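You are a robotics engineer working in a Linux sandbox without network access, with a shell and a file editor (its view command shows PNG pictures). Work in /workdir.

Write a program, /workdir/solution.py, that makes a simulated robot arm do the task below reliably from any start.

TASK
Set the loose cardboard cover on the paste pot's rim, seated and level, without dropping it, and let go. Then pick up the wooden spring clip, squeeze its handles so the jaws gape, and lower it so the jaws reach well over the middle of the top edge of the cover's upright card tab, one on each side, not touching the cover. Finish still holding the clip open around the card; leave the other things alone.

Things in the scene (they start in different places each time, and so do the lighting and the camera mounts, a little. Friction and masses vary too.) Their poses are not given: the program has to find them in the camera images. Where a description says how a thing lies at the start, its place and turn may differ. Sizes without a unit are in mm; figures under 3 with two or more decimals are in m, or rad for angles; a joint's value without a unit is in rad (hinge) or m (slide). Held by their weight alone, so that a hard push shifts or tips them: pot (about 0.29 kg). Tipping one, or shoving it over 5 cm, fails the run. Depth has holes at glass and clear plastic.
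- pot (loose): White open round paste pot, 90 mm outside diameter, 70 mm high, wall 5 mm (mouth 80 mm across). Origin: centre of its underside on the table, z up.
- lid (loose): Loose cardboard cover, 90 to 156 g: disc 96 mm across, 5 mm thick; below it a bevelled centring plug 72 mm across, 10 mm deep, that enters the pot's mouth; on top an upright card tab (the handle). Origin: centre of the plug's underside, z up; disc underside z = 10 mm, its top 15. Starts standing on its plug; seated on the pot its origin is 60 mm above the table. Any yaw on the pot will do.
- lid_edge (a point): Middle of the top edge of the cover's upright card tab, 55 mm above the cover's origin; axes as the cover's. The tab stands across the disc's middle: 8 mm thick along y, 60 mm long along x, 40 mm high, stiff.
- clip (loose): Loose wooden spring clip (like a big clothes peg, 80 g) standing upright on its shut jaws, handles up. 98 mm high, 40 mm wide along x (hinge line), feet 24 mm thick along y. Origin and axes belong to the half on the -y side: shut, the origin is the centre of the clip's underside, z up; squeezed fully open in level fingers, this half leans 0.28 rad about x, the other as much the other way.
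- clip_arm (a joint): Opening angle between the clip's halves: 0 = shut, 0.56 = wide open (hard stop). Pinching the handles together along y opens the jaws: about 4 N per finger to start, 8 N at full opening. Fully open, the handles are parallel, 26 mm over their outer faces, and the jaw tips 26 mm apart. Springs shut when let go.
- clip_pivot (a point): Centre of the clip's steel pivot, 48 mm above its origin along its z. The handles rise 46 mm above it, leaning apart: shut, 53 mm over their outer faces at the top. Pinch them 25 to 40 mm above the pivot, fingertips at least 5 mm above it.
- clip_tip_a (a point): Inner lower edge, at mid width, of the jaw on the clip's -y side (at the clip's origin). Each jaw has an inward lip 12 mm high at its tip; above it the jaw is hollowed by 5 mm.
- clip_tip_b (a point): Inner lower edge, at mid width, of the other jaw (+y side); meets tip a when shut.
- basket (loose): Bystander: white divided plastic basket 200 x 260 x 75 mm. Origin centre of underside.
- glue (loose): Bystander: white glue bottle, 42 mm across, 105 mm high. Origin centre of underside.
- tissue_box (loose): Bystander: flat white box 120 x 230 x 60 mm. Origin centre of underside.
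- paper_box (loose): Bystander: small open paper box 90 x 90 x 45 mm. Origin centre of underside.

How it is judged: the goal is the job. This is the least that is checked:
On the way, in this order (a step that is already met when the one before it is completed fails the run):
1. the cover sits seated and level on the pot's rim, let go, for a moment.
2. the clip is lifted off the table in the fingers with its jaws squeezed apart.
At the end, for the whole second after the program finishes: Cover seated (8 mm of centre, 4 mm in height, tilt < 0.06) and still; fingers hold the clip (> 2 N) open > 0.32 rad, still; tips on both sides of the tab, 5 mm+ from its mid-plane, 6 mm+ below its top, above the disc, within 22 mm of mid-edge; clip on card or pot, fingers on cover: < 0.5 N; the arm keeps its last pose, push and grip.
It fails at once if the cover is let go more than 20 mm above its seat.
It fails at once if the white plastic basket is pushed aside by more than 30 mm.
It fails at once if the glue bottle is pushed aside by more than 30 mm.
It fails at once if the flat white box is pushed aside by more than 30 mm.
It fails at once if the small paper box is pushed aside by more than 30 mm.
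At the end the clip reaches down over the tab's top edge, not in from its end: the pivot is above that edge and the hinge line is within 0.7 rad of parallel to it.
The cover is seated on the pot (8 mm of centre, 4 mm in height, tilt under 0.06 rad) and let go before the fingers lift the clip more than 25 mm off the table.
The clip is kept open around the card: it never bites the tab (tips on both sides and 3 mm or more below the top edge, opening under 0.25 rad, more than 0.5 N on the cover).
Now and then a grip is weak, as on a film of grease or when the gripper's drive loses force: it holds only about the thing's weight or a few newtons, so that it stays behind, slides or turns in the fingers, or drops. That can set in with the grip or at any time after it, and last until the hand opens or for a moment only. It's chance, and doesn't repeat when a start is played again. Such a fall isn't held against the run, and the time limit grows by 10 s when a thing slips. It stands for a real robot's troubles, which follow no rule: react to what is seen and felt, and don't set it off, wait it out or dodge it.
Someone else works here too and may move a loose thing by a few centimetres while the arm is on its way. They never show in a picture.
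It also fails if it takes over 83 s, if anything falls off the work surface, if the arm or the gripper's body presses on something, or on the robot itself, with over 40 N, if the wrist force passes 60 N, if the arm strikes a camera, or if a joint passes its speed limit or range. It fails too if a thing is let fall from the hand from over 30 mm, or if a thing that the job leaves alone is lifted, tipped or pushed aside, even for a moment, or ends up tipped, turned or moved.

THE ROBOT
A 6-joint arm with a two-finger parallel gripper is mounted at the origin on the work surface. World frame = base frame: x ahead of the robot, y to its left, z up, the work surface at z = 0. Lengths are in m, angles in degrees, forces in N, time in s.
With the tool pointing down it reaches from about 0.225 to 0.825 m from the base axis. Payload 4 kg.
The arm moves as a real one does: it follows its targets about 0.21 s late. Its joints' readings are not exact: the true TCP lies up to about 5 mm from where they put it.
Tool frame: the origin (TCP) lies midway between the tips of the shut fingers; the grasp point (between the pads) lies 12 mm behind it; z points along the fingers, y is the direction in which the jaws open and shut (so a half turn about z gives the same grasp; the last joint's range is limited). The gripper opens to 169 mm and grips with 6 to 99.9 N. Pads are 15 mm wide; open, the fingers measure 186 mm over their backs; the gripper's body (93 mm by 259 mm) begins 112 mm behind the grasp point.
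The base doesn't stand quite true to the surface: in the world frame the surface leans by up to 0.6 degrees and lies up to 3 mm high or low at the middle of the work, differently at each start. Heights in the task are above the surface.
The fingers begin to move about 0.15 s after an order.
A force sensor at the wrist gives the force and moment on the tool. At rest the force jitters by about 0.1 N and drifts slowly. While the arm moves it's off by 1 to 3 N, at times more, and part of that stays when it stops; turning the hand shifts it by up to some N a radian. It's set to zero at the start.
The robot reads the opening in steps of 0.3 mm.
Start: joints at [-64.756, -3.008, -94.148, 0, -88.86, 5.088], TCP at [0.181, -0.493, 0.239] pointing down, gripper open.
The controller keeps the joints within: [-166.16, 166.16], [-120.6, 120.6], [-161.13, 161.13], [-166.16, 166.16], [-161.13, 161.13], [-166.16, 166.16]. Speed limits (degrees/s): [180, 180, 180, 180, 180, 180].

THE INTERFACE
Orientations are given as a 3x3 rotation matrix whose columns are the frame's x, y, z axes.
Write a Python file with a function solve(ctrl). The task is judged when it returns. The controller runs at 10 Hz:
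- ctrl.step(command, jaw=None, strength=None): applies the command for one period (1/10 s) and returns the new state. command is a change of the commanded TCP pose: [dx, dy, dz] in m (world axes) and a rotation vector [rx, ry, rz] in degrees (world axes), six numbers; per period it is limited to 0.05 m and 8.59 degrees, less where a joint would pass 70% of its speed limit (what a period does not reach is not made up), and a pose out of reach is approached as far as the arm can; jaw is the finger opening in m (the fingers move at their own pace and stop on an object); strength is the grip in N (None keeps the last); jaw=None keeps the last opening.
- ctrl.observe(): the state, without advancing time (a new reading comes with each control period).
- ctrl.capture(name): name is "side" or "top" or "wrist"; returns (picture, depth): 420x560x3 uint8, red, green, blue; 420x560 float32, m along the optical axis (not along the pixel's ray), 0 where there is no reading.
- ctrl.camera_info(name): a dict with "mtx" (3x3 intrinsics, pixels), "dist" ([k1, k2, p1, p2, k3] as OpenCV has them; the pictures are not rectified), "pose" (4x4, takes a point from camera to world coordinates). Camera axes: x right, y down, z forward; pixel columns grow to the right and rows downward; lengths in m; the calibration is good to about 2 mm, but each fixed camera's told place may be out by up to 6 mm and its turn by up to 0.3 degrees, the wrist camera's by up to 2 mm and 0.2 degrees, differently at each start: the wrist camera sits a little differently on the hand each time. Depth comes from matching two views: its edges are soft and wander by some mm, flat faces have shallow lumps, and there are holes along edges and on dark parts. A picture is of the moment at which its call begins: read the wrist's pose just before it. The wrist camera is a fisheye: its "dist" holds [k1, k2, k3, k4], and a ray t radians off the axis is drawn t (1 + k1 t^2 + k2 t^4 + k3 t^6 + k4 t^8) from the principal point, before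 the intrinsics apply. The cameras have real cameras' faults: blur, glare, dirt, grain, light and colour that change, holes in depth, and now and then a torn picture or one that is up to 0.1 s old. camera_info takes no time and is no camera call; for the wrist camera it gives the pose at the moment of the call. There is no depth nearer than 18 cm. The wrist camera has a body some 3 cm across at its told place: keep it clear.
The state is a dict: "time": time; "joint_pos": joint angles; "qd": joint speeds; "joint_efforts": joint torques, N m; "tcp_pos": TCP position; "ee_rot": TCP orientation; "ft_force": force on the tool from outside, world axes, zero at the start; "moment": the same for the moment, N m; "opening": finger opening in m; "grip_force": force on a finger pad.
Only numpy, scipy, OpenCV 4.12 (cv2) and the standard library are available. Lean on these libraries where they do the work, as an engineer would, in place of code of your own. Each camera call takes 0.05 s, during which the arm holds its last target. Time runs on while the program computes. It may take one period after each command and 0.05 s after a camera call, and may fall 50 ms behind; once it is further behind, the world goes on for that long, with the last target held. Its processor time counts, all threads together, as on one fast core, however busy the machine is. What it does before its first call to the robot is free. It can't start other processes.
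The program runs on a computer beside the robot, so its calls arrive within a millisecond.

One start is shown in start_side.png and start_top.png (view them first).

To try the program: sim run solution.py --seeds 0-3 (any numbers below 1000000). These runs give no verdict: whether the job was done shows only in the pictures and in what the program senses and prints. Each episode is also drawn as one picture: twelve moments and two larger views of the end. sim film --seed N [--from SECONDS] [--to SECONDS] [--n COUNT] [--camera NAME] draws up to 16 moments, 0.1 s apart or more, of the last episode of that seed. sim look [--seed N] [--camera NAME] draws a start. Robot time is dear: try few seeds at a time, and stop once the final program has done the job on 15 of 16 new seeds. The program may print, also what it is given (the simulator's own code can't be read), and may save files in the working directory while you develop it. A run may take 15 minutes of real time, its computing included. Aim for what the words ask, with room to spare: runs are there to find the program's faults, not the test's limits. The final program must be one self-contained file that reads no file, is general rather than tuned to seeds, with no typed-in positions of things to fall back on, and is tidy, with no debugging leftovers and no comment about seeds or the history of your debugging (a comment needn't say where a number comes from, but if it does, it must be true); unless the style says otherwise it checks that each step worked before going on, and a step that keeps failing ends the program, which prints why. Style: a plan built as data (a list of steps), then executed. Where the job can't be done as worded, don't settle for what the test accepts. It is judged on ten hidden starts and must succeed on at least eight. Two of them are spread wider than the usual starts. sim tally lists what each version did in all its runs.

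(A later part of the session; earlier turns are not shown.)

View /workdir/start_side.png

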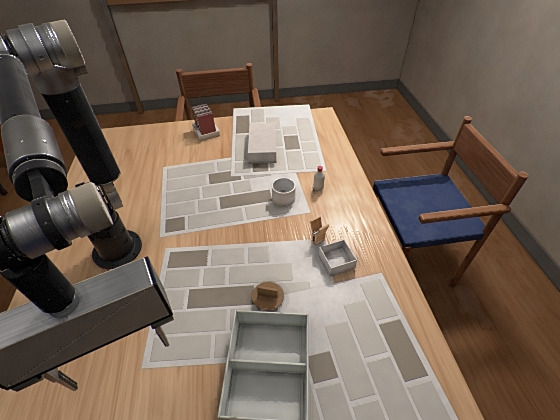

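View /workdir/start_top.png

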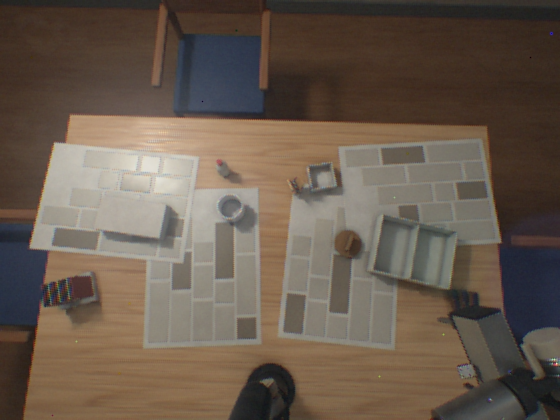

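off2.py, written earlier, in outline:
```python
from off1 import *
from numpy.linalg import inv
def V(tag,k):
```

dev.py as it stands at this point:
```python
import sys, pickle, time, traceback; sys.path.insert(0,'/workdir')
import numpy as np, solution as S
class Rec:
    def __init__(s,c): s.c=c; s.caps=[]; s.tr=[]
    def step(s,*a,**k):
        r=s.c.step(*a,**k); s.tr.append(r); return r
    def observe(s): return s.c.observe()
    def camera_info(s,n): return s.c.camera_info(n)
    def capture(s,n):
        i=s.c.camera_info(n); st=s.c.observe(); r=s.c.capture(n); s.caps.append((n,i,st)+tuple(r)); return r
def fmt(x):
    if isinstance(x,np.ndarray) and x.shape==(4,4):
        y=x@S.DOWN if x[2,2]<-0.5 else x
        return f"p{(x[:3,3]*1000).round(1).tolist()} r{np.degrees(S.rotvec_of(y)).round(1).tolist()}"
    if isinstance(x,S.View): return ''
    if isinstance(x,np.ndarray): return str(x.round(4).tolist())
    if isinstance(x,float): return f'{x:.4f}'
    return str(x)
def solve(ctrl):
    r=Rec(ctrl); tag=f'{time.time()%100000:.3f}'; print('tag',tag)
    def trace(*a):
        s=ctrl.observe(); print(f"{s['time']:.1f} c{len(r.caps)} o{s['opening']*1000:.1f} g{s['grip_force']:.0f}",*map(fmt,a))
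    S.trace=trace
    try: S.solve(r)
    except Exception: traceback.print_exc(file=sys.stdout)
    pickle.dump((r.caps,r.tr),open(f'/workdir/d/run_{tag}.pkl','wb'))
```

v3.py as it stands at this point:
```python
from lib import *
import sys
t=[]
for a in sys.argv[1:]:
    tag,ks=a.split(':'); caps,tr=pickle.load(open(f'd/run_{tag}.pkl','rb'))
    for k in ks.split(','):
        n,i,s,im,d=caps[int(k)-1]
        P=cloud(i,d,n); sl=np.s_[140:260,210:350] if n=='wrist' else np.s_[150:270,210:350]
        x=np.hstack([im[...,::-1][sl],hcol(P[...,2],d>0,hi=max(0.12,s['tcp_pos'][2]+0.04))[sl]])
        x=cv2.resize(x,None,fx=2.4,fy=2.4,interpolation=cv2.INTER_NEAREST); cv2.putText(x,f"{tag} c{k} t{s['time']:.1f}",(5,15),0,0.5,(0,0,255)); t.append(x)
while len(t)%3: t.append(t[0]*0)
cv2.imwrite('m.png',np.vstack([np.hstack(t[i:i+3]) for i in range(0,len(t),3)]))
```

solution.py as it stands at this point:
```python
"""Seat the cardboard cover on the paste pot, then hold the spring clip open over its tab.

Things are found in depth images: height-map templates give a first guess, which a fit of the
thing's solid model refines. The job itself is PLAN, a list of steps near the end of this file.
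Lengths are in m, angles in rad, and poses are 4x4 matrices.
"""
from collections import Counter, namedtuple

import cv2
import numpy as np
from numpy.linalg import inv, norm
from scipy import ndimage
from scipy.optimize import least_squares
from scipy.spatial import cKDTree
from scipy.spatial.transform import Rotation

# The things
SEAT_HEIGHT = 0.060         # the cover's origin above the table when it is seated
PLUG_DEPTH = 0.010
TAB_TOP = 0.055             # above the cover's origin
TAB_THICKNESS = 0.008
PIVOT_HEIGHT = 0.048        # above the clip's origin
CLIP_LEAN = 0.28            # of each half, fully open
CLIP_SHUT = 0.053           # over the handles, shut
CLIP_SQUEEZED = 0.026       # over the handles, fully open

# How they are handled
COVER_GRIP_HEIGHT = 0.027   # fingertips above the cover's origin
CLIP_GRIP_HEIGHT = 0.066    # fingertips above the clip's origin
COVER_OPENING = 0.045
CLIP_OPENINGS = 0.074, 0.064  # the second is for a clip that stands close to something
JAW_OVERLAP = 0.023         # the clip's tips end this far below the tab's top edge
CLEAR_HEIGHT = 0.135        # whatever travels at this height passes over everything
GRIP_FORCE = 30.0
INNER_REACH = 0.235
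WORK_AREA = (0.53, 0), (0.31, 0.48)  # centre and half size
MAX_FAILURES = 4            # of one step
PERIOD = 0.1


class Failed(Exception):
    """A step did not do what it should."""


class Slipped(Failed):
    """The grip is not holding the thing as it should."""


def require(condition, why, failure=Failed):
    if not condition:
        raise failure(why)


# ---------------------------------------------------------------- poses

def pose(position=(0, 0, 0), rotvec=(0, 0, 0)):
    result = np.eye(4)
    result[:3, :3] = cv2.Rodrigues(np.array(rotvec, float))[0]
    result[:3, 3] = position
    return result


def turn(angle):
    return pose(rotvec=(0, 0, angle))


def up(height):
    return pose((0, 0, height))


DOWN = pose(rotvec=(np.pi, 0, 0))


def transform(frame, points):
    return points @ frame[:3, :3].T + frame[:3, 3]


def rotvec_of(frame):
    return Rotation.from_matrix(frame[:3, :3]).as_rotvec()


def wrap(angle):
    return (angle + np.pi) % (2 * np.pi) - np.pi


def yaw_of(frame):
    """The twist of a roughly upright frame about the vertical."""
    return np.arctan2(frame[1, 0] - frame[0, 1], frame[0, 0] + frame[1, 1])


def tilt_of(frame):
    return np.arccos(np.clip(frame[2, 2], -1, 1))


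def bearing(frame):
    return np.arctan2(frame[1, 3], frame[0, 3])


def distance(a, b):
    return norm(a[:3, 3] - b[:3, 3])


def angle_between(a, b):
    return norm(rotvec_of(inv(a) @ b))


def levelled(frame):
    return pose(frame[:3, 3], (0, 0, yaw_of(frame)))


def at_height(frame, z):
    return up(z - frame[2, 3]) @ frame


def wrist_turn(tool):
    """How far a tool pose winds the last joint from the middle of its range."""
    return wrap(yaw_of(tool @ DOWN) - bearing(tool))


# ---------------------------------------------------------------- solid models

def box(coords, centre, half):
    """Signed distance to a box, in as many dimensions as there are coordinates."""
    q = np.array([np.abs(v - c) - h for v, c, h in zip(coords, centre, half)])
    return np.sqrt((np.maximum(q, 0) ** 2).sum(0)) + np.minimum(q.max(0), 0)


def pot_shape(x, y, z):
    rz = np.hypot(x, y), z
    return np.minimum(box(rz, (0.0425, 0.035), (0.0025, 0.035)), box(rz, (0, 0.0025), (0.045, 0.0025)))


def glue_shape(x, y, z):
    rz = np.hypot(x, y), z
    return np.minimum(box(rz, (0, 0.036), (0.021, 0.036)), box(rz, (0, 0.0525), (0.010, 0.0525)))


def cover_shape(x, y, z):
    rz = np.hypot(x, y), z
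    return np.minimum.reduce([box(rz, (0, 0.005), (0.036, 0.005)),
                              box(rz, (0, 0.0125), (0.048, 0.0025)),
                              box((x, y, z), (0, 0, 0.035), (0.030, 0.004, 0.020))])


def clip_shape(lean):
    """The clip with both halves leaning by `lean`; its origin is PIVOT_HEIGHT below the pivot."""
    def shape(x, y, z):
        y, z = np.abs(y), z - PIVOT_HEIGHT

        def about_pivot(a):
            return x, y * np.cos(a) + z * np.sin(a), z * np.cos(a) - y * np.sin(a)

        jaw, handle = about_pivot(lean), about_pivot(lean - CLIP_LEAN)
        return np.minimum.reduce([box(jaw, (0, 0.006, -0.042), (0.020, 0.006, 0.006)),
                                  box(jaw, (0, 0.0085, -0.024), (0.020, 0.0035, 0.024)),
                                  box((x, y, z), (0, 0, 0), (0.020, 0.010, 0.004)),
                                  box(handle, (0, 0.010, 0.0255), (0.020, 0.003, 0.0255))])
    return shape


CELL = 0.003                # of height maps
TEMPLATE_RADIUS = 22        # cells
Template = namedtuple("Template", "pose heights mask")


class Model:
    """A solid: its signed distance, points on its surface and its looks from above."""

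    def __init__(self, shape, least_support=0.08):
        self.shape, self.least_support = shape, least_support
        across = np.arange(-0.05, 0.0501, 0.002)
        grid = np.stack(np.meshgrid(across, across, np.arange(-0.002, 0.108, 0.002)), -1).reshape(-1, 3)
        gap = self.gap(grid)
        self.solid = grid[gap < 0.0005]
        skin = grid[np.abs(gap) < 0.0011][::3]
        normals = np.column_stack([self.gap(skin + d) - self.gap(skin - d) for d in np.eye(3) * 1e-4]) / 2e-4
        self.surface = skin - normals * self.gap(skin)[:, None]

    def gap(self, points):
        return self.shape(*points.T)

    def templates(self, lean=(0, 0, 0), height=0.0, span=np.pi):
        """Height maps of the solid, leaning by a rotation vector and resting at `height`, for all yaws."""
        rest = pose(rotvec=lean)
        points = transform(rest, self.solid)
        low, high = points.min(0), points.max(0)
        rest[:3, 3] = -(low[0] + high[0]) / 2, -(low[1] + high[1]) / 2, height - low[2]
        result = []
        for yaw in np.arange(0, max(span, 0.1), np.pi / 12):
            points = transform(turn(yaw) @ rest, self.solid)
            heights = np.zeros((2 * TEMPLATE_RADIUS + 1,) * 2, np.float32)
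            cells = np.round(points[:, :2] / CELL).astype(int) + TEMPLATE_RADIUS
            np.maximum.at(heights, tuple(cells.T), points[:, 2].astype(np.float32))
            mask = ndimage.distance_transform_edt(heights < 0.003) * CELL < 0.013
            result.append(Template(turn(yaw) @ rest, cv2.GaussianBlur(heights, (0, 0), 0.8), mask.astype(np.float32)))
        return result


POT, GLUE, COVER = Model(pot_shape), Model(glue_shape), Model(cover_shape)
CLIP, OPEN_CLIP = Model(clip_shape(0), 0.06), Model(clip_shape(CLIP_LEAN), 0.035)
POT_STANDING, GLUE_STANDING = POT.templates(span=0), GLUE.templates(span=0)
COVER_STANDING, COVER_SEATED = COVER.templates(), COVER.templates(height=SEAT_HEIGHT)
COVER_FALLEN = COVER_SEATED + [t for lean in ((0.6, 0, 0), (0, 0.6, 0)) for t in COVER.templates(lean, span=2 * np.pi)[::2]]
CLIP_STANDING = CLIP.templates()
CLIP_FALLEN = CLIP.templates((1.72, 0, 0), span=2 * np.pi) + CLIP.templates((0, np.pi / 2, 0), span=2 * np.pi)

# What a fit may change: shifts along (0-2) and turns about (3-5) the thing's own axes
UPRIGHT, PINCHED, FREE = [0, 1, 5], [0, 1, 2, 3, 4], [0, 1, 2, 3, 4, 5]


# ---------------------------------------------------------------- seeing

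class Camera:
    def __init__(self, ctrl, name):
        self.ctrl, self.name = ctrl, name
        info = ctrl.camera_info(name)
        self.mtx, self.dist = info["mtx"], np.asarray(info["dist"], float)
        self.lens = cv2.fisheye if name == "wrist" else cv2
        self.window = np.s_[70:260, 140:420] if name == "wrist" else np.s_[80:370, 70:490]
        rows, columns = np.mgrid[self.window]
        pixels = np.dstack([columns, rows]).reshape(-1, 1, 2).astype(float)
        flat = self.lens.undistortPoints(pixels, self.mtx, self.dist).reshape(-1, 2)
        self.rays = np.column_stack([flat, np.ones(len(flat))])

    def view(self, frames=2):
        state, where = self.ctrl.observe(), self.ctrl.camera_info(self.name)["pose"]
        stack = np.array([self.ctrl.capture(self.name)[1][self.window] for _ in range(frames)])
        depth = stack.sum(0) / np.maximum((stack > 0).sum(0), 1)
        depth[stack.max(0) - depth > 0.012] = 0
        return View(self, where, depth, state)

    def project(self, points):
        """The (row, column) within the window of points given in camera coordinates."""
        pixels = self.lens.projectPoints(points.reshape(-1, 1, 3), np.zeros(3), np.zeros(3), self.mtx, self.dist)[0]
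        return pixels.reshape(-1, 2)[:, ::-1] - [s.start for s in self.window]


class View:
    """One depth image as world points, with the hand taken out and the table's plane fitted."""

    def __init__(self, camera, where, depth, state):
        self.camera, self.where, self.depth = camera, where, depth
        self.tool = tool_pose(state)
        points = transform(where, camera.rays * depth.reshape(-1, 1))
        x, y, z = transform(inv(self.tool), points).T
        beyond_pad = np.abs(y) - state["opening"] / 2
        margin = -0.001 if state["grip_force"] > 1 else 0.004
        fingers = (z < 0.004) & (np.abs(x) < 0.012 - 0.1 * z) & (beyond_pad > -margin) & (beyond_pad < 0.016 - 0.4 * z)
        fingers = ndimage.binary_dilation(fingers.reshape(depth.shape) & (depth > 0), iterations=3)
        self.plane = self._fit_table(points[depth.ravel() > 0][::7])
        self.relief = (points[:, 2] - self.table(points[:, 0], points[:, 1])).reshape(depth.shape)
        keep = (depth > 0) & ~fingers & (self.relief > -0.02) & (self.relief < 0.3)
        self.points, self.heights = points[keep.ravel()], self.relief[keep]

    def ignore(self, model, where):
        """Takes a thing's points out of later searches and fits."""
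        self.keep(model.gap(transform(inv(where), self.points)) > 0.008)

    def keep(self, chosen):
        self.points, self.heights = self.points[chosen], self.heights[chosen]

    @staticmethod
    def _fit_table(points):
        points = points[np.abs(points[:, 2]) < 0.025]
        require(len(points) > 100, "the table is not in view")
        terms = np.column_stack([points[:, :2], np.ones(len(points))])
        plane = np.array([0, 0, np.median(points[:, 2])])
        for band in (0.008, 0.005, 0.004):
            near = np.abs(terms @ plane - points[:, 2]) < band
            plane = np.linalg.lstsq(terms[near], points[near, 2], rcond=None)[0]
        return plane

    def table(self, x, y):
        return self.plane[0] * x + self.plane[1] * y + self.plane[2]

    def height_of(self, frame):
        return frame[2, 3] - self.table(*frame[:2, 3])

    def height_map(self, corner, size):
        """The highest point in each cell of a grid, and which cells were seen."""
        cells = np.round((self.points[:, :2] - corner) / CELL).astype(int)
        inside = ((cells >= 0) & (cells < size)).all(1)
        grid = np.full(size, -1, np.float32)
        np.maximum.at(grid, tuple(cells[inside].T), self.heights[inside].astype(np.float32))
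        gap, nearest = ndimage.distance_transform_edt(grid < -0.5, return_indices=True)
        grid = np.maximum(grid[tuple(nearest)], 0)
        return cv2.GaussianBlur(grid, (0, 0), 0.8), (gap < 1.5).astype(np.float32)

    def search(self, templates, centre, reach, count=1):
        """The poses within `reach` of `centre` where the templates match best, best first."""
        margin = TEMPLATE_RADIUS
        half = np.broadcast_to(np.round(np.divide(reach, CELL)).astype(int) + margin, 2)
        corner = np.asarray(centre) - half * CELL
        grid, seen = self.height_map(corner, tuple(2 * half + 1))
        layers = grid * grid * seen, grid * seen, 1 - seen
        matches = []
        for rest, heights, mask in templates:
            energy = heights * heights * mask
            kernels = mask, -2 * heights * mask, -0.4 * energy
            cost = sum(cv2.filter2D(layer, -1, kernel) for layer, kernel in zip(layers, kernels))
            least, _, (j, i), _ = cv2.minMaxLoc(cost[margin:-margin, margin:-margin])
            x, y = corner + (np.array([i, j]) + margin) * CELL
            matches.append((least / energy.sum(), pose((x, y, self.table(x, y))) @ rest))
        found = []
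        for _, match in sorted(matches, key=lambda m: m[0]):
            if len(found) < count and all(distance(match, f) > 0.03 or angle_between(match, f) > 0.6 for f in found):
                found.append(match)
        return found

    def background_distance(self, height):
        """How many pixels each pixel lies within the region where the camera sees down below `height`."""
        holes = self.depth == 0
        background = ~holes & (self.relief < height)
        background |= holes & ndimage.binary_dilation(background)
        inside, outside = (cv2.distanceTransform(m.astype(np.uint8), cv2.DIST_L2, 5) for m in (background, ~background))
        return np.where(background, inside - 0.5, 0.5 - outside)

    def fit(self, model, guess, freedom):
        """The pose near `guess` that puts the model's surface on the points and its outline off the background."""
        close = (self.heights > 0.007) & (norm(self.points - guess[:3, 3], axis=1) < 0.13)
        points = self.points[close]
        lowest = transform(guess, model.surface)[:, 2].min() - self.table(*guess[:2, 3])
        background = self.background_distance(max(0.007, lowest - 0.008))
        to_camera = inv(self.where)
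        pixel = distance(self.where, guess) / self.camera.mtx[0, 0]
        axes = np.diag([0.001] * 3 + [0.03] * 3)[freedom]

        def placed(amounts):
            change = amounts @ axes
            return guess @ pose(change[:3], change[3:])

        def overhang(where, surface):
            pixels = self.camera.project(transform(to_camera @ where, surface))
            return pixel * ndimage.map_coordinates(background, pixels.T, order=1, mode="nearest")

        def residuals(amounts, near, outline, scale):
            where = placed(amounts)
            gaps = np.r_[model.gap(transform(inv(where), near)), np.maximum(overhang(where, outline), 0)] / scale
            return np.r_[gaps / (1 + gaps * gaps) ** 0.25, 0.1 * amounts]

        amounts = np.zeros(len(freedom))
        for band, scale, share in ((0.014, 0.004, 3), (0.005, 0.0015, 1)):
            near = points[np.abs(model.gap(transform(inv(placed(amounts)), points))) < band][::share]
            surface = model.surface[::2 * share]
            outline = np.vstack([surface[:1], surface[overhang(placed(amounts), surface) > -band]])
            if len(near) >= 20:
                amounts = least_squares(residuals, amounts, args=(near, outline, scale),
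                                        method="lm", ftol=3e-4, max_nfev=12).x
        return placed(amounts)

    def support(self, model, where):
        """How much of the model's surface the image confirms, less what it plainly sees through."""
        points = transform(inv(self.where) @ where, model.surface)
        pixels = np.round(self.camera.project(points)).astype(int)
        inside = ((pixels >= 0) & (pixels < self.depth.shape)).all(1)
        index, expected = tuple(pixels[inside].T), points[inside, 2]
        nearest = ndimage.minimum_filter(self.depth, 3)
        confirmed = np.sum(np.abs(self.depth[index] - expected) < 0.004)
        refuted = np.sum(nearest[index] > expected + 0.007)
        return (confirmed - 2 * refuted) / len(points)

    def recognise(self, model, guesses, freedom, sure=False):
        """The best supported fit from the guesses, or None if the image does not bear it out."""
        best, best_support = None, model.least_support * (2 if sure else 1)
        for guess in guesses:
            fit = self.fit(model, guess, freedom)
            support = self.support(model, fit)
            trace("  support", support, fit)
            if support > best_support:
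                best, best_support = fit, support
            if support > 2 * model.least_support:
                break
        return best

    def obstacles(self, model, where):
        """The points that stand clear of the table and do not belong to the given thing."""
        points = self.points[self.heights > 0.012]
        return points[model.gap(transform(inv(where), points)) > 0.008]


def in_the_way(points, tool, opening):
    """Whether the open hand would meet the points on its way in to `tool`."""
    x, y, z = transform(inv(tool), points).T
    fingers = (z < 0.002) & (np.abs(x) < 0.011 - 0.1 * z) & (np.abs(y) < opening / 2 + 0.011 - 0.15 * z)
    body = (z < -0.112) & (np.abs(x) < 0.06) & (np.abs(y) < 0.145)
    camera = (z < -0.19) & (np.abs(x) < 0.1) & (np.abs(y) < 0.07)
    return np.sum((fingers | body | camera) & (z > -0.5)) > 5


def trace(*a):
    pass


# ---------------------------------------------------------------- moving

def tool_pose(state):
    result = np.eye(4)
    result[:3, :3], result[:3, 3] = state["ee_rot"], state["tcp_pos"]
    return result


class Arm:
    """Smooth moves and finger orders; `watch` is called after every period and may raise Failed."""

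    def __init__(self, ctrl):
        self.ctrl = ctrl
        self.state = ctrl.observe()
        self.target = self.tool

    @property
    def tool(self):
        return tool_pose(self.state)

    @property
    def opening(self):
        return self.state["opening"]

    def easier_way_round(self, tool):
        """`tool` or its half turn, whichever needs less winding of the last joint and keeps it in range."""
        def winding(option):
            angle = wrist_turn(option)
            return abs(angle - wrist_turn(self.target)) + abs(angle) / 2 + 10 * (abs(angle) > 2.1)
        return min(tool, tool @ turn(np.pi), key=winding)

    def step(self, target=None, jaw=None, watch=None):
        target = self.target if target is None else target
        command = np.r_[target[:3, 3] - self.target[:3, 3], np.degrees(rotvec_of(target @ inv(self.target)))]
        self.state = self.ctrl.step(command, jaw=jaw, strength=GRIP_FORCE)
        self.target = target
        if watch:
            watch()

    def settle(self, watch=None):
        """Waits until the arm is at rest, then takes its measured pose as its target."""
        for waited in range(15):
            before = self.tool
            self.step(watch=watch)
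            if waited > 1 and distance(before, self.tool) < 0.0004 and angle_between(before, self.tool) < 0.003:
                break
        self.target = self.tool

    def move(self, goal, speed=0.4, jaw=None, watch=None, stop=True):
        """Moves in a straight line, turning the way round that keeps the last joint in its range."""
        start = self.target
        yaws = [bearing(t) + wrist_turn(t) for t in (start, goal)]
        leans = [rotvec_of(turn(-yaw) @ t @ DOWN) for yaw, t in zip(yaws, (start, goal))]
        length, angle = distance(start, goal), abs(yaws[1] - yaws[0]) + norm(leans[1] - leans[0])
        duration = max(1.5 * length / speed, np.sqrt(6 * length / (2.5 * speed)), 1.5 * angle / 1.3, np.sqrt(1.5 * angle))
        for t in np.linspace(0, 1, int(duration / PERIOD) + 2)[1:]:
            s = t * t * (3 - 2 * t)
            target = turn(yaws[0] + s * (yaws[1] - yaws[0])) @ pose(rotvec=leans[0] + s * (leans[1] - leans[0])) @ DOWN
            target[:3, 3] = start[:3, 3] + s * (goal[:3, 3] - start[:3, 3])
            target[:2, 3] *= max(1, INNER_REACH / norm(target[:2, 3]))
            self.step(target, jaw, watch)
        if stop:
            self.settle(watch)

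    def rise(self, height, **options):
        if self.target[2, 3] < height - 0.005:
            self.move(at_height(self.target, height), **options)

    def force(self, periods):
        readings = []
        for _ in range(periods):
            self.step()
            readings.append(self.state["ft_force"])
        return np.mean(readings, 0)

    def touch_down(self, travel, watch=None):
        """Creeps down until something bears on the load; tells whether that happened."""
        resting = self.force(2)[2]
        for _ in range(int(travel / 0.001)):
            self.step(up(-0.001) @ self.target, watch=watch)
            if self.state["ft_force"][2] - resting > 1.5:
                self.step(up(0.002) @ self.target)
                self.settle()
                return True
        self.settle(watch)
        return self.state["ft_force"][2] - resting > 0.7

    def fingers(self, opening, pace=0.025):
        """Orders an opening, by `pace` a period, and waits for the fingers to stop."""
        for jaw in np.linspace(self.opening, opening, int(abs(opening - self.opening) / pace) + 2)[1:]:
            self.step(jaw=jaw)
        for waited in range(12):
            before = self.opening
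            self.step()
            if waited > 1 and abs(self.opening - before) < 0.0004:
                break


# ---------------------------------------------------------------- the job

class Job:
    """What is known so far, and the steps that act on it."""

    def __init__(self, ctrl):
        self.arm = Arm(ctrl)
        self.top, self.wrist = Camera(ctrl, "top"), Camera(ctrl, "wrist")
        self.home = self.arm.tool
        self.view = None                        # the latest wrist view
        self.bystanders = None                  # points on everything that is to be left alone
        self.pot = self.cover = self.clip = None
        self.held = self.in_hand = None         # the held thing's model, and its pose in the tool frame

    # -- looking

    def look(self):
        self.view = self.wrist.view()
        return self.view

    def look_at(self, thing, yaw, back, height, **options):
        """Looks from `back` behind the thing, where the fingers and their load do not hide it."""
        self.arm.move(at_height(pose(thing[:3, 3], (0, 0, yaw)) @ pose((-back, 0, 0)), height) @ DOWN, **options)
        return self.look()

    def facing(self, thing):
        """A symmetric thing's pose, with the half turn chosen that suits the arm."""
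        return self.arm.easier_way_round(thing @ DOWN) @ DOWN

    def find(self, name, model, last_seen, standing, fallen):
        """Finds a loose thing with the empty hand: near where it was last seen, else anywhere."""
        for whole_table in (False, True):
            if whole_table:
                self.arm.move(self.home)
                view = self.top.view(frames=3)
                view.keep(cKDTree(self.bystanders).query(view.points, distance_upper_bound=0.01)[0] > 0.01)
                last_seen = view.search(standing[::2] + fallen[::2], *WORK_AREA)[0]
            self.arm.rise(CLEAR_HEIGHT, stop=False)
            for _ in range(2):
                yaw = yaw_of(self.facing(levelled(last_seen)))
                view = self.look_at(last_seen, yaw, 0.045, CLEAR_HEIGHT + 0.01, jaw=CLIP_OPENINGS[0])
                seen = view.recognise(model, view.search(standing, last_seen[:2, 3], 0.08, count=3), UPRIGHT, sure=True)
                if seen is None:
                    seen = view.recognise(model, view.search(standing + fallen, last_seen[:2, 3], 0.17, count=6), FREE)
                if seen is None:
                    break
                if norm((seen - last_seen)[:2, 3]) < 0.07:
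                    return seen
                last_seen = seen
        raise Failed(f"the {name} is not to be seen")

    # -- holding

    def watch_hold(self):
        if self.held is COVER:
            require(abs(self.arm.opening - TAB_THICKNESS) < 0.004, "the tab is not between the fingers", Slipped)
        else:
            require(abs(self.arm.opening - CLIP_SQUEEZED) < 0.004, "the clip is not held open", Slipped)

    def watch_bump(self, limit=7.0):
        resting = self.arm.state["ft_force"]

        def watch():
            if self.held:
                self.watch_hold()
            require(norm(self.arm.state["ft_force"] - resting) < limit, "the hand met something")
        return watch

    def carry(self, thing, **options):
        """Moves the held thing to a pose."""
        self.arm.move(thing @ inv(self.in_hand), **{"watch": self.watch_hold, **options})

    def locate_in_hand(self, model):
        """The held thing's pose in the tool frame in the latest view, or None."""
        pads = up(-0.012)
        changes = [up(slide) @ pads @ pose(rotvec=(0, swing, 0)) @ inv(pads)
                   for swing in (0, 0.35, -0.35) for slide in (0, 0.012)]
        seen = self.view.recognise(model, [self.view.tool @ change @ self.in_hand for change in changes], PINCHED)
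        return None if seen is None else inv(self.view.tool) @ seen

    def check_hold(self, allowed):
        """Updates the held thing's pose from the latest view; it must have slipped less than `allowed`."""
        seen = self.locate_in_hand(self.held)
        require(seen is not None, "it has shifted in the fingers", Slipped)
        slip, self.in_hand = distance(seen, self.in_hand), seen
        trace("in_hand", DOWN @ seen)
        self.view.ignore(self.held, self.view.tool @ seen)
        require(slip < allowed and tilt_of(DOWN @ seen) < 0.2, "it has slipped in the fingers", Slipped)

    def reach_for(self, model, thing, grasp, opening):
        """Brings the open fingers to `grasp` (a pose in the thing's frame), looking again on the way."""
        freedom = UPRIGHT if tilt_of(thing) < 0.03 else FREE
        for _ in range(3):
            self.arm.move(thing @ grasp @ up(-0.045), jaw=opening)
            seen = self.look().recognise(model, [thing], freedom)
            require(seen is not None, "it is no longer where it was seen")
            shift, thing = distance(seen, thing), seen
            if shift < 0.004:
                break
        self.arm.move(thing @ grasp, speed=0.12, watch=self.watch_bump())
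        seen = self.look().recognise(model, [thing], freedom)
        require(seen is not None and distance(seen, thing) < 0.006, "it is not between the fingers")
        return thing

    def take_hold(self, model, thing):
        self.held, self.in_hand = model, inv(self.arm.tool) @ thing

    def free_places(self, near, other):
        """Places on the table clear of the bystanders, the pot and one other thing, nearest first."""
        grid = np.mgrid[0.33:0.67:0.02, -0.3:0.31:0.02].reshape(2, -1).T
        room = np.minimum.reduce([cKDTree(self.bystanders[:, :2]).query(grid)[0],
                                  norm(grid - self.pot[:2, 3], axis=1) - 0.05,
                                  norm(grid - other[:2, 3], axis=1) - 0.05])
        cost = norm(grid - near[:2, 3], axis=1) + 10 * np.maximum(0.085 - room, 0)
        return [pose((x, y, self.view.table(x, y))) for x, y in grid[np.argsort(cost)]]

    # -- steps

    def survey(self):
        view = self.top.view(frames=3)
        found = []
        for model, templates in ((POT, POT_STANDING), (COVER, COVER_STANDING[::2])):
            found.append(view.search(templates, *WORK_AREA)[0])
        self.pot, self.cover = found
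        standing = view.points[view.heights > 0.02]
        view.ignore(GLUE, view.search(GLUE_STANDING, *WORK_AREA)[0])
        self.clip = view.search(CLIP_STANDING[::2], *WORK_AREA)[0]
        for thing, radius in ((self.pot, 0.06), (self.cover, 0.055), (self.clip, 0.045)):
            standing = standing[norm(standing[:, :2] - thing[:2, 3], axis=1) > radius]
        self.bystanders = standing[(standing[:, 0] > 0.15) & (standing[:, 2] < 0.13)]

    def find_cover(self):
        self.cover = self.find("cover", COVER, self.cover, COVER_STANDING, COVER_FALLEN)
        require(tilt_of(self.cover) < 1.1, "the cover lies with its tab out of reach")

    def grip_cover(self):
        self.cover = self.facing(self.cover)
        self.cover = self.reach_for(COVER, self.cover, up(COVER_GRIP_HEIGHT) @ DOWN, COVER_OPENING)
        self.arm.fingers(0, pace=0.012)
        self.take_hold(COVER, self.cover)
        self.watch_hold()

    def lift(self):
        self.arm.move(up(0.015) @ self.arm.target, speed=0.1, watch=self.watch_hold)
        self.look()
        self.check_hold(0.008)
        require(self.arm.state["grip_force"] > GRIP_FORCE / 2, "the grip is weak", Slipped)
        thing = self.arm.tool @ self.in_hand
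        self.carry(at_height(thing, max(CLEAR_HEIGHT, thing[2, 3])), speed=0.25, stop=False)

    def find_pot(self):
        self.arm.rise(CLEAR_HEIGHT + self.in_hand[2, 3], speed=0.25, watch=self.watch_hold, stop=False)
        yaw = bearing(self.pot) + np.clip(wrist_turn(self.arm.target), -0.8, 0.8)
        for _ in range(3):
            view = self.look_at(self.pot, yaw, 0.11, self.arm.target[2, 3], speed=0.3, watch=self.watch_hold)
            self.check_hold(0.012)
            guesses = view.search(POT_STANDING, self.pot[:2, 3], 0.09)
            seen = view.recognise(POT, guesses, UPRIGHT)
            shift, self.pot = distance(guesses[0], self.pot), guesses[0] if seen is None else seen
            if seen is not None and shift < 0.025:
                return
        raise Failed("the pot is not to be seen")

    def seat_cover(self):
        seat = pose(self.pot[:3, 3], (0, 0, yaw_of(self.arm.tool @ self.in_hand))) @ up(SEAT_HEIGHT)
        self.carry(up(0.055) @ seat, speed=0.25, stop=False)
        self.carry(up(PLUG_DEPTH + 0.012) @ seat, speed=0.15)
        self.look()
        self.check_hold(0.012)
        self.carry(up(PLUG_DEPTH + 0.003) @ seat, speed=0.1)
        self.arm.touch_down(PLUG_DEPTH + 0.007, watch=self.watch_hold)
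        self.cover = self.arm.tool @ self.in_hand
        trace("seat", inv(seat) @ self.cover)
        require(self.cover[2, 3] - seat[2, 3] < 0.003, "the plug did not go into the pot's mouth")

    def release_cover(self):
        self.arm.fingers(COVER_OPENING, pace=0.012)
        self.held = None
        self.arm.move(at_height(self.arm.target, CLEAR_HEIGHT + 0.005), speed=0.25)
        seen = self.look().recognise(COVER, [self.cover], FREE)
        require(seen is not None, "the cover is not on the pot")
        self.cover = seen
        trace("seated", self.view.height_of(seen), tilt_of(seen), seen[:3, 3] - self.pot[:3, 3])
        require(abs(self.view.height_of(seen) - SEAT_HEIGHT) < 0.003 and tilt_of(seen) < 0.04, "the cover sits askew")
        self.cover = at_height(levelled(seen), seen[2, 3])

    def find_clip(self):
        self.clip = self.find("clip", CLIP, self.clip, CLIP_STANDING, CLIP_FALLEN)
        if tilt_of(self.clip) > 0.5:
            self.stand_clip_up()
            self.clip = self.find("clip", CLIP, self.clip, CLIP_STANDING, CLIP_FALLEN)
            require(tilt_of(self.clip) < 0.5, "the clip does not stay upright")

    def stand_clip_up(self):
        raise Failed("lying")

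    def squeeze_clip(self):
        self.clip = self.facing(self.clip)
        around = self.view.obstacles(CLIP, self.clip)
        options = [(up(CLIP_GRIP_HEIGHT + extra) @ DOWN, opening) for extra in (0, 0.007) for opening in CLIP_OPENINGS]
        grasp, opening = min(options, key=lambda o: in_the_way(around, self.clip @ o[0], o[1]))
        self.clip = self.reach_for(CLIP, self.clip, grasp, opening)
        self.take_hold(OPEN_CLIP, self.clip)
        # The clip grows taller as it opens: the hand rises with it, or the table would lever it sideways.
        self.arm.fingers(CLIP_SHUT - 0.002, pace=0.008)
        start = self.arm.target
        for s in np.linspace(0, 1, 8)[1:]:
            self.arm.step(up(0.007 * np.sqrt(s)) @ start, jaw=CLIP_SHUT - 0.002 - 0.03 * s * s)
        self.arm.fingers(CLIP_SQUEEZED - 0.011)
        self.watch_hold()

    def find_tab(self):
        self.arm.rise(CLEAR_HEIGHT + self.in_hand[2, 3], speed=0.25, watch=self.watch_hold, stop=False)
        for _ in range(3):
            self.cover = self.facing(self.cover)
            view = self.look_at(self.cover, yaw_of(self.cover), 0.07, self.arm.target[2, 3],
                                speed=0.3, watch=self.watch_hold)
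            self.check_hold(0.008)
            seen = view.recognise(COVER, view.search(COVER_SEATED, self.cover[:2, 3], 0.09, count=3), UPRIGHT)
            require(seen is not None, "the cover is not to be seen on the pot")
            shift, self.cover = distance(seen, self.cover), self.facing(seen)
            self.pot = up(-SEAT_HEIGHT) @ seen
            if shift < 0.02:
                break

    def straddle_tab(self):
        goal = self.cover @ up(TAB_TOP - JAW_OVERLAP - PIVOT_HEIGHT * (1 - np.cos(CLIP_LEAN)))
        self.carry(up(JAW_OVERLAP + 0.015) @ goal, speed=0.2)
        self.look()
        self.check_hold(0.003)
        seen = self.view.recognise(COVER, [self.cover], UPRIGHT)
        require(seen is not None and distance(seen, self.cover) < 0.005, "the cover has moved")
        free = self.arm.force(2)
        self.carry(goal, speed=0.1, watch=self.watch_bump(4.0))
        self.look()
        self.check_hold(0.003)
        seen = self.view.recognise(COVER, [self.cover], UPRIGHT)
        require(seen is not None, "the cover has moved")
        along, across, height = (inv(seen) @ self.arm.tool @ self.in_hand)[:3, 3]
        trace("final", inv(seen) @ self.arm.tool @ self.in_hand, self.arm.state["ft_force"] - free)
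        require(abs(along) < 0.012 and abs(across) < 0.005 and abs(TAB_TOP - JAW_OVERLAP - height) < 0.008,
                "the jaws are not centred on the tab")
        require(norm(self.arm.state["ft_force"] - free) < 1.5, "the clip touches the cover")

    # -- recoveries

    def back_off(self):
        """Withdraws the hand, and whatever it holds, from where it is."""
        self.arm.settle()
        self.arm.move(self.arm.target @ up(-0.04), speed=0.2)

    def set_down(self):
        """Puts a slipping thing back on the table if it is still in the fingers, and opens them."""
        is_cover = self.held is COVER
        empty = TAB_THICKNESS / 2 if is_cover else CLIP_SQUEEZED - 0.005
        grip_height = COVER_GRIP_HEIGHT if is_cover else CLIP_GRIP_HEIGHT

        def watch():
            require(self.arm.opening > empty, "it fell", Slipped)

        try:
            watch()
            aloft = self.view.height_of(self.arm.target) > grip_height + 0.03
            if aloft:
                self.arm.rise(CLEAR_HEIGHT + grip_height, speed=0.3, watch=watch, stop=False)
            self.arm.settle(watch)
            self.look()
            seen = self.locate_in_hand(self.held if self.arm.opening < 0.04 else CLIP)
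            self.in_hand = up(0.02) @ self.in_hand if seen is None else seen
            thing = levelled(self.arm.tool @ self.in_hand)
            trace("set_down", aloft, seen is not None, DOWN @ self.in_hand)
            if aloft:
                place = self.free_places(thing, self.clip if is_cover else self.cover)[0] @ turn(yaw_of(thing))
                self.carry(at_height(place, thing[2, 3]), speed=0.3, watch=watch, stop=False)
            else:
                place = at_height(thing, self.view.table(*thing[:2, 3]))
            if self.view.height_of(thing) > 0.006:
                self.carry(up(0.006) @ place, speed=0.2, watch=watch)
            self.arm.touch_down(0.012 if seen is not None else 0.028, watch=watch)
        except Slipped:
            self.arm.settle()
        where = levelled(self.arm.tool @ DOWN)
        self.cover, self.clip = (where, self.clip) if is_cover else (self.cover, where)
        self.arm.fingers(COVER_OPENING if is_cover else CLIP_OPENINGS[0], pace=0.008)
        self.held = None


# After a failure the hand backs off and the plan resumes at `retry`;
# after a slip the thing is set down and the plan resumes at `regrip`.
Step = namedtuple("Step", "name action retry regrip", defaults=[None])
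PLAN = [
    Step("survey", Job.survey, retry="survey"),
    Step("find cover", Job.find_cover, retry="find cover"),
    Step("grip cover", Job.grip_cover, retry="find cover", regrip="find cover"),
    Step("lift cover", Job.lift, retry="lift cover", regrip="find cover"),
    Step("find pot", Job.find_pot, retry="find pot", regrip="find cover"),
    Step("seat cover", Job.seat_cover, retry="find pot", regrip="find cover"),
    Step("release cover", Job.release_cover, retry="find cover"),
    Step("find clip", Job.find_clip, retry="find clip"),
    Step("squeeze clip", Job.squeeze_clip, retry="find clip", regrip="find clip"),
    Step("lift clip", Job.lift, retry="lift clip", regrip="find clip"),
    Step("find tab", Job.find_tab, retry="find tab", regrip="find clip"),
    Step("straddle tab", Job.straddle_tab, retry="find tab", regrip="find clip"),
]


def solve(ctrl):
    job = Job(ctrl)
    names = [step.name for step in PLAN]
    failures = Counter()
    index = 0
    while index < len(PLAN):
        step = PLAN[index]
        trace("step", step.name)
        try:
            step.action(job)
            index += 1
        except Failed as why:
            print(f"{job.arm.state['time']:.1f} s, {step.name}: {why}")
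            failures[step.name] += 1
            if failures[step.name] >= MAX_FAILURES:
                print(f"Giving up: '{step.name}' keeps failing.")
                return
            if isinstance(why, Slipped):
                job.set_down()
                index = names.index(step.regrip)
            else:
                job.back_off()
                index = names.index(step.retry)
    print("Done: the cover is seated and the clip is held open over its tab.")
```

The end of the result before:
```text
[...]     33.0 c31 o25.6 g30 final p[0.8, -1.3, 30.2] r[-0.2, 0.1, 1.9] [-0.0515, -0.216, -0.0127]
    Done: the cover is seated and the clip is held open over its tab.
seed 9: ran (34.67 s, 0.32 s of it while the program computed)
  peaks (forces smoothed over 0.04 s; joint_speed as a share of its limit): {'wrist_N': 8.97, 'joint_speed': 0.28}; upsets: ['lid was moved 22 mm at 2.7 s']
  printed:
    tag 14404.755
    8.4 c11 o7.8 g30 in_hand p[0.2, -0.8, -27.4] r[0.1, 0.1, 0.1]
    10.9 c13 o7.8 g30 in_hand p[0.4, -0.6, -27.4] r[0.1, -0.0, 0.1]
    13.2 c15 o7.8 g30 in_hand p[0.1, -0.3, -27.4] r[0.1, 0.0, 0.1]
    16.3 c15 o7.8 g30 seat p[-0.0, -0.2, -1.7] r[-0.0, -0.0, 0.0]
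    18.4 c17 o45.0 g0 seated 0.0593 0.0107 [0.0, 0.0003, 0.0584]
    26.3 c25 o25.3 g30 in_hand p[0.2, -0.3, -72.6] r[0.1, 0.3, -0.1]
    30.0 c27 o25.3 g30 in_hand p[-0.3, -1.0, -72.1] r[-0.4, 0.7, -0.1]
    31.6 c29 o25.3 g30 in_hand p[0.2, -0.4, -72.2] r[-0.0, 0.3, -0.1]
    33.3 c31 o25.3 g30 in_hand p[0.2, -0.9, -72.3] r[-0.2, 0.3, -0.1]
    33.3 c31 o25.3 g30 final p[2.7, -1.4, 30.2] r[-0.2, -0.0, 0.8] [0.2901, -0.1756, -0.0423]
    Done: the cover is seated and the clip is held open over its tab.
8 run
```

```bash
cd /workdir; python3 - <<'E'
s=open('solution.py').read()
s=s.replace("CLIP_GRIP_HEIGHT = 0.066 ","CLIP_GRIP_HEIGHT = 0.061 ").replace("for extra in (0, 0.007)","for extra in (0, 0.008)")
s=s.replace("CLIP.templates((1.72, 0, 0)","CLIP.templates((1.42, 0, 0)")
s=s.replace('''CLIP_SQUEEZED = 0.026       # over the handles, fully open
''','''CLIP_SQUEEZED = 0.026       # over the handles, fully open
CLIP_GROWTH = 0.006         # the handles' tops rise by this from the pivot as the clip opens
''')
s=s.replace('''        self.take_hold(OPEN_CLIP, self.clip)
''','''        self.take_hold(OPEN_CLIP, self.clip @ up(-CLIP_GROWTH))
''').replace("up(0.007 * np.sqrt(s))","up(CLIP_GROWTH * np.sqrt(s))")
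s=s.replace('''        changes = [up(slide) @ pads @ pose(rotvec=(0, swing, 0)) @ inv(pads)
                   for swing in (0, 0.35, -0.35) for slide in (0, 0.012)]
''','''        # Guesses start too low: a model that starts too high can lodge with its sides on the points of its top.
        changes = [up(slide) @ pads @ pose(rotvec=(0, swing, 0)) @ inv(pads)
                   for swing in (0, 0.35, -0.35) for slide in (0.004, 0.016)]
''')
s=s.replace('''        raise Failed("lying")
''','''        """Grips a fallen clip by its jaws with the hand leaning one way, and sets it down leaning the other."""
        around = np.vstack([self.view.obstacles(CLIP, self.clip), self.bystanders,
                            transform(self.cover, COVER.surface), transform(self.pot, POT.surface)])
        down = -self.clip[2, :3]
        side = np.eye(3)[np.argmax(np.abs(down[:2]))] * np.sign(down[np.argmax(np.abs(down[:2]))])
        places = self.free_places(self.clip, self.cover)[:240:6]

        def workable(tool):
            wrist = tool @ up(-WRIST_TO_TIP)
            return (0.3 < norm(wrist[:2, 3]) < 0.8 and abs(wrist_turn(tool)) < 2.1
                    and not in_the_way(around, tool, JAWS_OPENING))

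        def manoeuvres():
            for lean in (0.7, 0.5, 0.3):
                slant = tilt_of(self.clip) - lean
                approach = side * np.sin(slant) - np.array([0, 0, np.cos(slant)])
                grasp = pose(np.array([0, 0, 0.026]) + 0.006 * approach)
                closing = np.cross(side, [0, 0, 1])
                grasp[:3, :3] = np.column_stack([np.cross(closing, approach), closing, approach])
                grasp = inv(self.clip) @ self.arm.easier_way_round(self.clip @ grasp)
                if workable(self.clip @ grasp):
                    for place in places:
                        for swing in (0, 0.5, -0.5, 1, -1, 1.5, -1.5, 2.2, -2.2, 3):
                            upright = place @ turn(yaw_of(self.clip @ grasp @ DOWN) - yaw_of(grasp @ DOWN) + swing)
                            sideways = abs(np.cos(bearing(place) - np.arctan2(*(upright @ grasp)[1::-1, 2]))) < 0.6
                            if sideways and workable(upright @ grasp):
                                yield grasp, upright

        def watch():
            require(self.arm.opening > 0.015, "the clip fell again")

        grasp, upright = next(manoeuvres(), (None, None))
        require(grasp is not None, "the clip lies where the hand cannot stand it up")
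        trace("standup", self.clip @ grasp, upright @ grasp)
        self.arm.move(up(0.06) @ self.clip @ grasp @ up(-0.045), jaw=JAWS_OPENING, stop=False)
        grasp = inv(self.clip) @ self.clip @ grasp
        self.clip = self.reach_for(CLIP, self.clip, grasp, JAWS_OPENING)
        self.arm.fingers(0, pace=0.012)
        watch()
        self.in_hand = inv(self.arm.tool) @ self.clip
        try:
            self.carry(at_height(self.clip, CLEAR_HEIGHT), speed=0.25, watch=watch, stop=False)
            self.carry(at_height(upright, CLEAR_HEIGHT), speed=0.3, watch=watch, stop=False)
            self.carry(up(0.008) @ upright, speed=0.2, watch=watch)
            self.arm.touch_down(0.014, watch=watch)
        finally:
            self.clip = levelled(self.arm.tool @ DOWN)
        self.arm.fingers(JAWS_OPENING, pace=0.008)
        self.arm.move(self.arm.target @ up(-0.06), speed=0.2, stop=False)
        self.clip = upright
''').replace("        grasp = inv(self.clip) @ self.clip @ grasp\n","")
s=s.replace("JAW_OVERLAP =","JAWS_OPENING = 0.062        # for gripping a fallen clip by its jaws\nJAW_OVERLAP =",1).replace("WORK_AREA =","WRIST_TO_TIP = 0.4          # roughly\nWORK_AREA =",1)
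open('solution.py','w').write(s)

s=open('dev.py').read()
s=s.replace("s.caps.append((n,i,st)+tuple(r))","s.caps.append((n,i,st,cv2.imencode('.jpg',r[0])[1],zlib.compress((np.minimum(r[1],3)*20000).astype(np.uint16)[70:370].tobytes(),1)) if 0 else (n,i,st,r[0][140:260,210:350].copy(),r[1][S_W[n]].astype(np.float16 if n=='top' else np.float32)))")
s=s.replace("(n,i,st,cv2.imencode('.jpg',r[0])[1],zlib.compress((np.minimum(r[1],3)*20000).astype(np.uint16)[70:370].tobytes(),1)) if 0 else ","")
s=s.replace("class Rec:","S_W={'wrist':np.s_[70:260, 140:420],'top':np.s_[80:370, 70:490]}\nHOOK=None\nclass Rec:")
s=s.replace("        r=s.c.step(*a,**k);","        if HOOK: a,k=HOOK(s,a,k)\n        r=s.c.step(*a,**k);")
s=s.replace("        s=ctrl.observe(); print","        if a[0]=='step': r.stepname=a[1]; r.t0=len(r.tr)\n        s=ctrl.observe(); print")
s+='''
def load(tag):
    caps,tr=pickle.load(open(f'/workdir/d/run_{tag}.pkl','rb')); out=[]
    for n,i,st,im,d in caps:
        if d.shape!=(420,560):
            I=np.zeros((420,560,3),np.uint8); I[140:260,210:350]=im; D=np.zeros((420,560),np.float32); D[S_W[n]]=d; im,d=I,D
        out.append((n,i,st,im,d))
    return out,tr
'''
open('dev.py','w').write(s)
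E
sed -i "s|caps,tr=pickle.load(open(f'd/run_{tag}.pkl','rb'))|caps,tr=__import__('dev').load(tag)|" off2.py v3.py
cat > off5.py <<'E'
from off2 import *
for tag,k in (('14323.385',25),('14323.385',27),('14363.289',31)):
    v=V(tag,k)
    for z in (55,60,64,68,72,76,80,84,90):
        p=v.fit(S.OPEN_CLIP,v.tool@S.DOWN@S.up(-z/1000),S.PINCHED); print(k,z,fmt(S.DOWN@inv(v.tool)@p),round(v.support(S.OPEN_CLIP,p),3))
E
python3 off5.py
cat > inj_clip.py <<'E'
import sys; sys.path.insert(0,'/workdir')
import dev
st={'n':0}
def hook(r,a,k):
    if r.stepname=='find tab' and len(r.tr)-r.t0==8 and st['n']==0: st['n']=1
    if 1<=st['n']<=3: k=dict(k,jaw=0.08); st['n']+=1
    elif st['n']==4: k=dict(k,jaw=0.015); st['n']+=1
    return a,k
dev.HOOK=hook
solve=dev.solve
E
sim run inj_clip.py --seeds 4-5 | grep -v 'drawn' | awk '/seed|peaks|tag/{print} /step find clip/{p=1} /^seed/{p=0} p'
```

```text
import 0.56258225440979
25 55 p[0.4, -0.5, -64.2] r[-0.5, -0.4, 0.0] 0.063
25 60 p[0.6, 0.0, -64.4] r[0.0, -0.5, 0.0] 0.068
25 64 p[0.9, -0.2, -64.3] r[0.2, -0.8, -0.0] 0.063
25 68 p[0.9, 1.8, -72.7] r[1.2, -0.5, -0.0] 0.091
25 72 p[1.0, 1.8, -72.7] r[1.2, -0.6, 0.0] 0.091
25 76 p[0.7, 1.7, -72.8] r[1.2, -0.4, 0.0] 0.092
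25 80 p[0.7, 1.7, -72.8] r[1.2, -0.3, -0.0] 0.089
25 84 p[0.8, 1.7, -72.8] r[1.2, -0.4, 0.0] 0.09
25 90 p[0.8, 1.6, -72.7] r[1.2, -0.5, 0.0] 0.094
27 55 p[0.5, 0.5, -64.1] r[0.0, -0.2, 0.0] 0.061
27 60 p[-0.2, -0.1, -64.1] r[-0.4, 0.5, 0.0] 0.057
27 64 p[-0.2, 0.0, -64.1] r[-0.1, 0.3, -0.0] 0.057
27 68 p[0.4, 1.4, -71.7] r[0.8, 0.0, 0.0] 0.097
27 72 p[1.0, 1.7, -72.3] r[0.9, -0.5, -0.0] 0.096
27 76 p[0.2, 1.6, -72.8] r[0.8, 0.2, 0.0] 0.09
27 80 p[0.2, 1.7, -72.8] r[0.9, 0.3, 0.0] 0.092
27 84 p[0.9, 1.7, -72.7] r[0.9, -0.4, 0.0] 0.095
27 90 p[0.9, 1.5, -72.0] r[0.8, -0.4, 0.0] 0.096
31 55 p[-0.5, 1.8, -63.7] r[0.9, 0.9, -0.0] 0.056
31 60 p[-0.6, -0.1, -64.0] r[-0.3, 0.9, 0.0] 0.051
31 64 p[-0.6, -1.3, -64.1] r[-1.1, 0.9, 0.0] 0.052
31 68 p[-0.2, -1.2, -73.0] r[-0.7, 0.7, -0.0] 0.1
31 72 p[-0.1, -1.1, -73.0] r[-0.7, 0.6, -0.0] 0.101
31 76 p[0.2, -1.1, -73.2] r[-0.7, 0.4, -0.0] 0.098
31 80 p[0.2, -1.0, -73.5] r[-0.6, 0.4, 0.0] 0.096
31 84 p[-1.2, -2.5, -81.7] r[0.5, 10.6, -0.0] -0.183
31 90 p[14.6, -4.3, -96.1] r[-0.1, -7.9, 0.0] -0.088
seed 4: ran (43.01 s, 1.16 s of it while the program computed)
  peaks (forces smoothed over 0.04 s; joint_speed as a share of its limit): {'wrist_N': 7.7, 'joint_speed': 0.44}
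    tag 14499.239
    19.5 c17 o45.0 g0 step find clip
    21.7 c19 o73.9 g0   support 0.1861 p[515.7, -283.9, 9.3] r[0.0, 0.0, 40.1]
    21.7 c19 o73.9 g0 step squeeze clip
    23.0 c21 o73.9 g0   support 0.2170 p[514.4, -284.7, 9.3] r[-0.0, -0.0, 40.5]
    24.5 c23 o73.9 g0   support 0.2190 p[514.6, -284.8, 9.3] r[-0.0, -0.0, 40.8]
    26.2 c23 o25.6 g30 step lift clip
    27.2 c25 o25.6 g30   support 0.0822 p[513.9, -285.3, 21.2] r[-0.6, 0.5, 40.5]
    27.2 c25 o25.6 g30 in_hand p[-0.8, 0.2, -70.0] r[-0.3, 0.7, 0.0]
    28.3 c25 o25.6 g30 step find tab
    29.3 s, find tab: the clip is not held open
    31.3 c25 o73.9 g0 step find clip
    32.6 c27 o73.9 g0   support -0.8437 p[607.1, -37.0, 8.0] r[0.0, 0.0, 166.9]
    32.6 c27 o73.9 g0   support -0.9943 p[602.6, -45.8, 8.0] r[0.0, 0.0, -0.7]
    32.6 c27 o73.9 g0   support -0.9224 p[605.5, -44.1, 8.1] r[0.0, 0.0, 112.1]
    32.8 c27 o73.9 g0   support 0.2036 p[590.1, -77.0, 18.8] r[21.3, 105.3, 123.0]
    32.5 s, find clip: the clip lies where the hand cannot stand it up
    34.2 c27 o73.9 g0 step find clip
    35.9 c29 o73.9 g0   support -0.6113 p[613.6, -19.2, 7.4] r[0.0, 0.0, 152.0]
    35.9 c29 o73.9 g0   support -0.6411 p[614.0, -18.5, 7.4] r[0.0, 0.0, -1.2]
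    35.9 c29 o73.9 g0   support -0.6062 p[615.3, -16.0, 7.4] r[0.0, 0.0, 46.9]
    36.1 c29 o73.9 g0   support 0.2134 p[589.0, -76.7, 18.1] r[22.4, 105.1, 123.9]
    35.8 s, find clip: the clip lies where the hand cannot stand it up
    37.5 c29 o73.9 g0 step find clip
    38.6 c31 o73.9 g0   support -0.6036 p[615.2, -19.9, 7.6] r[0.0, 0.0, 150.5]
    38.6 c31 o73.9 g0   support -0.6545 p[614.2, -19.2, 7.6] r[0.0, 0.0, -5.9]
    38.7 c31 o73.9 g0   support -0.6021 p[616.0, -16.2, 7.6] r[0.0, 0.0, 49.7]
    38.9 c31 o73.9 g0   support 0.2026 p[588.4, -76.0, 18.5] r[22.8, 104.6, 123.1]
    38.5 s, find clip: the clip lies where the hand cannot stand it up
    40.3 c31 o73.9 g0 step find clip
    41.4 c33 o73.9 g0   support -0.5979 p[615.3, -18.4, 7.5] r[0.0, 0.0, 150.4]
    41.4 c33 o73.9 g0   support -0.6756 p[613.3, -18.9, 7.6] r[0.0, 0.0, -1.2]
    41.4 c33 o73.9 g0   support -0.6602 p[615.4, -17.9, 7.6] r[0.0, 0.0, 48.0]
    41.7 c33 o73.9 g0   support 0.2072 p[589.2, -76.9, 18.3] r[22.0, 105.0, 123.6]
    41.3 s, find clip: the clip lies where the hand cannot stand it up
    Giving up: 'find clip' keeps failing.
seed 5: ran (62.88 s, 0.43 s of it while the program computed)
  peaks (forces smoothed over 0.04 s; joint_speed as a share of its limit): {'wrist_N': 7.32, 'joint_speed': 0.46}
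    tag 14499.255
    19.3 c17 o45.0 g0 step find clip
    22.0 c19 o73.9 g0   support 0.1733 p[610.8, 239.5, 3.6] r[0.0, 0.0, 150.7]
    22.0 c19 o73.9 g0 step squeeze clip
    23.4 c21 o73.9 g0   support 0.1964 p[611.1, 239.4, 3.6] r[-0.0, -0.0, -31.6]
    24.9 c23 o73.9 g0   support 0.2190 p[611.1, 239.0, 3.6] r[-0.0, -0.0, -31.2]
    26.6 c23 o25.6 g30 step lift clip
    27.6 c25 o25.6 g30   support 0.0944 p[611.9, 239.6, 17.5] r[0.9, -0.3, -31.6]
    27.6 c25 o25.6 g30 in_hand p[-0.4, 1.4, -67.7] r[1.0, -0.0, 0.1]
    28.7 c25 o25.6 g30 step find tab
    29.7 s, find tab: the clip is not held open
    31.9 c25 o73.9 g0 step find clip
    33.2 c27 o73.9 g0   support -0.8797 p[616.4, -5.4, 0.7] r[0.0, 0.0, 60.1]
    33.2 c27 o73.9 g0   support -0.8427 p[618.5, -3.7, 0.7] r[0.0, 0.0, 105.7]
    33.2 c27 o73.9 g0   support -0.8422 p[618.1, -7.3, 0.7] r[0.0, 0.0, 14.6]
    33.5 c27 o73.9 g0   support 0.2997 p[590.6, 9.2, 19.9] r[23.0, 85.1, -22.2]
    33.5 c27 o73.9 g0 standup p[610.8, -1.9, 15.8] r[8.3, 27.7, -28.1] p[592.8, -4.3, 23.7] r[-29.3, -53.6, -52.1]
    35.9 c29 o62.0 g0   support 0.2396 p[590.5, 8.7, 20.0] r[22.4, 85.2, -21.7]
    37.4 c31 o62.0 g0   support 0.1825 p[590.4, 8.1, 19.9] r[21.5, 85.3, -21.8]
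    50.0 c33 o73.9 g0   support 0.1650 p[590.7, 2.0, 1.0] r[0.0, 0.0, 124.8]
    50.0 c33 o73.9 g0 step squeeze clip
    51.3 c35 o73.9 g0   support 0.1943 p[590.7, 1.9, 1.0] r[-0.0, -0.0, -56.4]
    52.8 c37 o73.9 g0   support 0.1954 p[591.1, 1.1, 1.0] r[-0.0, -0.0, -56.5]
    54.5 c37 o25.6 g30 step lift clip
    55.5 c39 o25.6 g30   support 0.0989 p[591.6, 2.0, 15.8] r[1.1, 0.1, -56.4]
    55.5 c39 o25.6 g30 in_hand p[-0.4, 1.5, -74.6] r[0.9, 0.5, 0.1]
    56.6 c39 o25.6 g30 step find tab
    58.5 c41 o25.6 g30   support 0.0940 p[512.4, -211.2, 135.7] r[1.2, 0.1, -74.3]
    58.5 c41 o25.6 g30 in_hand p[-0.4, 1.5, -74.5] r[0.9, 0.7, 0.1]
    58.5 c41 o25.6 g30   support 0.4257 p[530.2, -280.4, 59.3] r[0.0, 0.0, 104.5]
    58.5 c41 o25.6 g30 step straddle tab
    59.9 c43 o25.6 g30   support 0.0883 p[530.4, -282.2, 127.1] r[-0.6, -0.5, -75.6]
    59.9 c43 o25.6 g30 in_hand p[0.2, 1.3, -74.6] r[0.7, 0.1, 0.1]
    59.9 c43 o25.6 g30   support 0.1774 p[530.7, -278.0, 59.3] r[-0.0, -0.0, -76.1]
    61.6 c45 o25.6 g30   support 0.0989 p[530.3, -279.5, 89.4] r[0.4, 0.0, -75.4]
    61.6 c45 o25.6 g30 in_hand p[-0.1, 1.6, -74.7] r[1.0, 0.3, 0.1]
    61.6 c45 o25.6 g30   support 0.2008 p[531.2, -278.7, 59.3] r[-0.0, -0.0, -77.1]
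    61.6 c45 o25.6 g30 final p[0.6, -1.1, 30.2] r[0.3, 0.3, 1.6] [0.0188, -0.3692, 0.13]
    Done: the cover is seated and the clip is held open over its tab.
2 run
```

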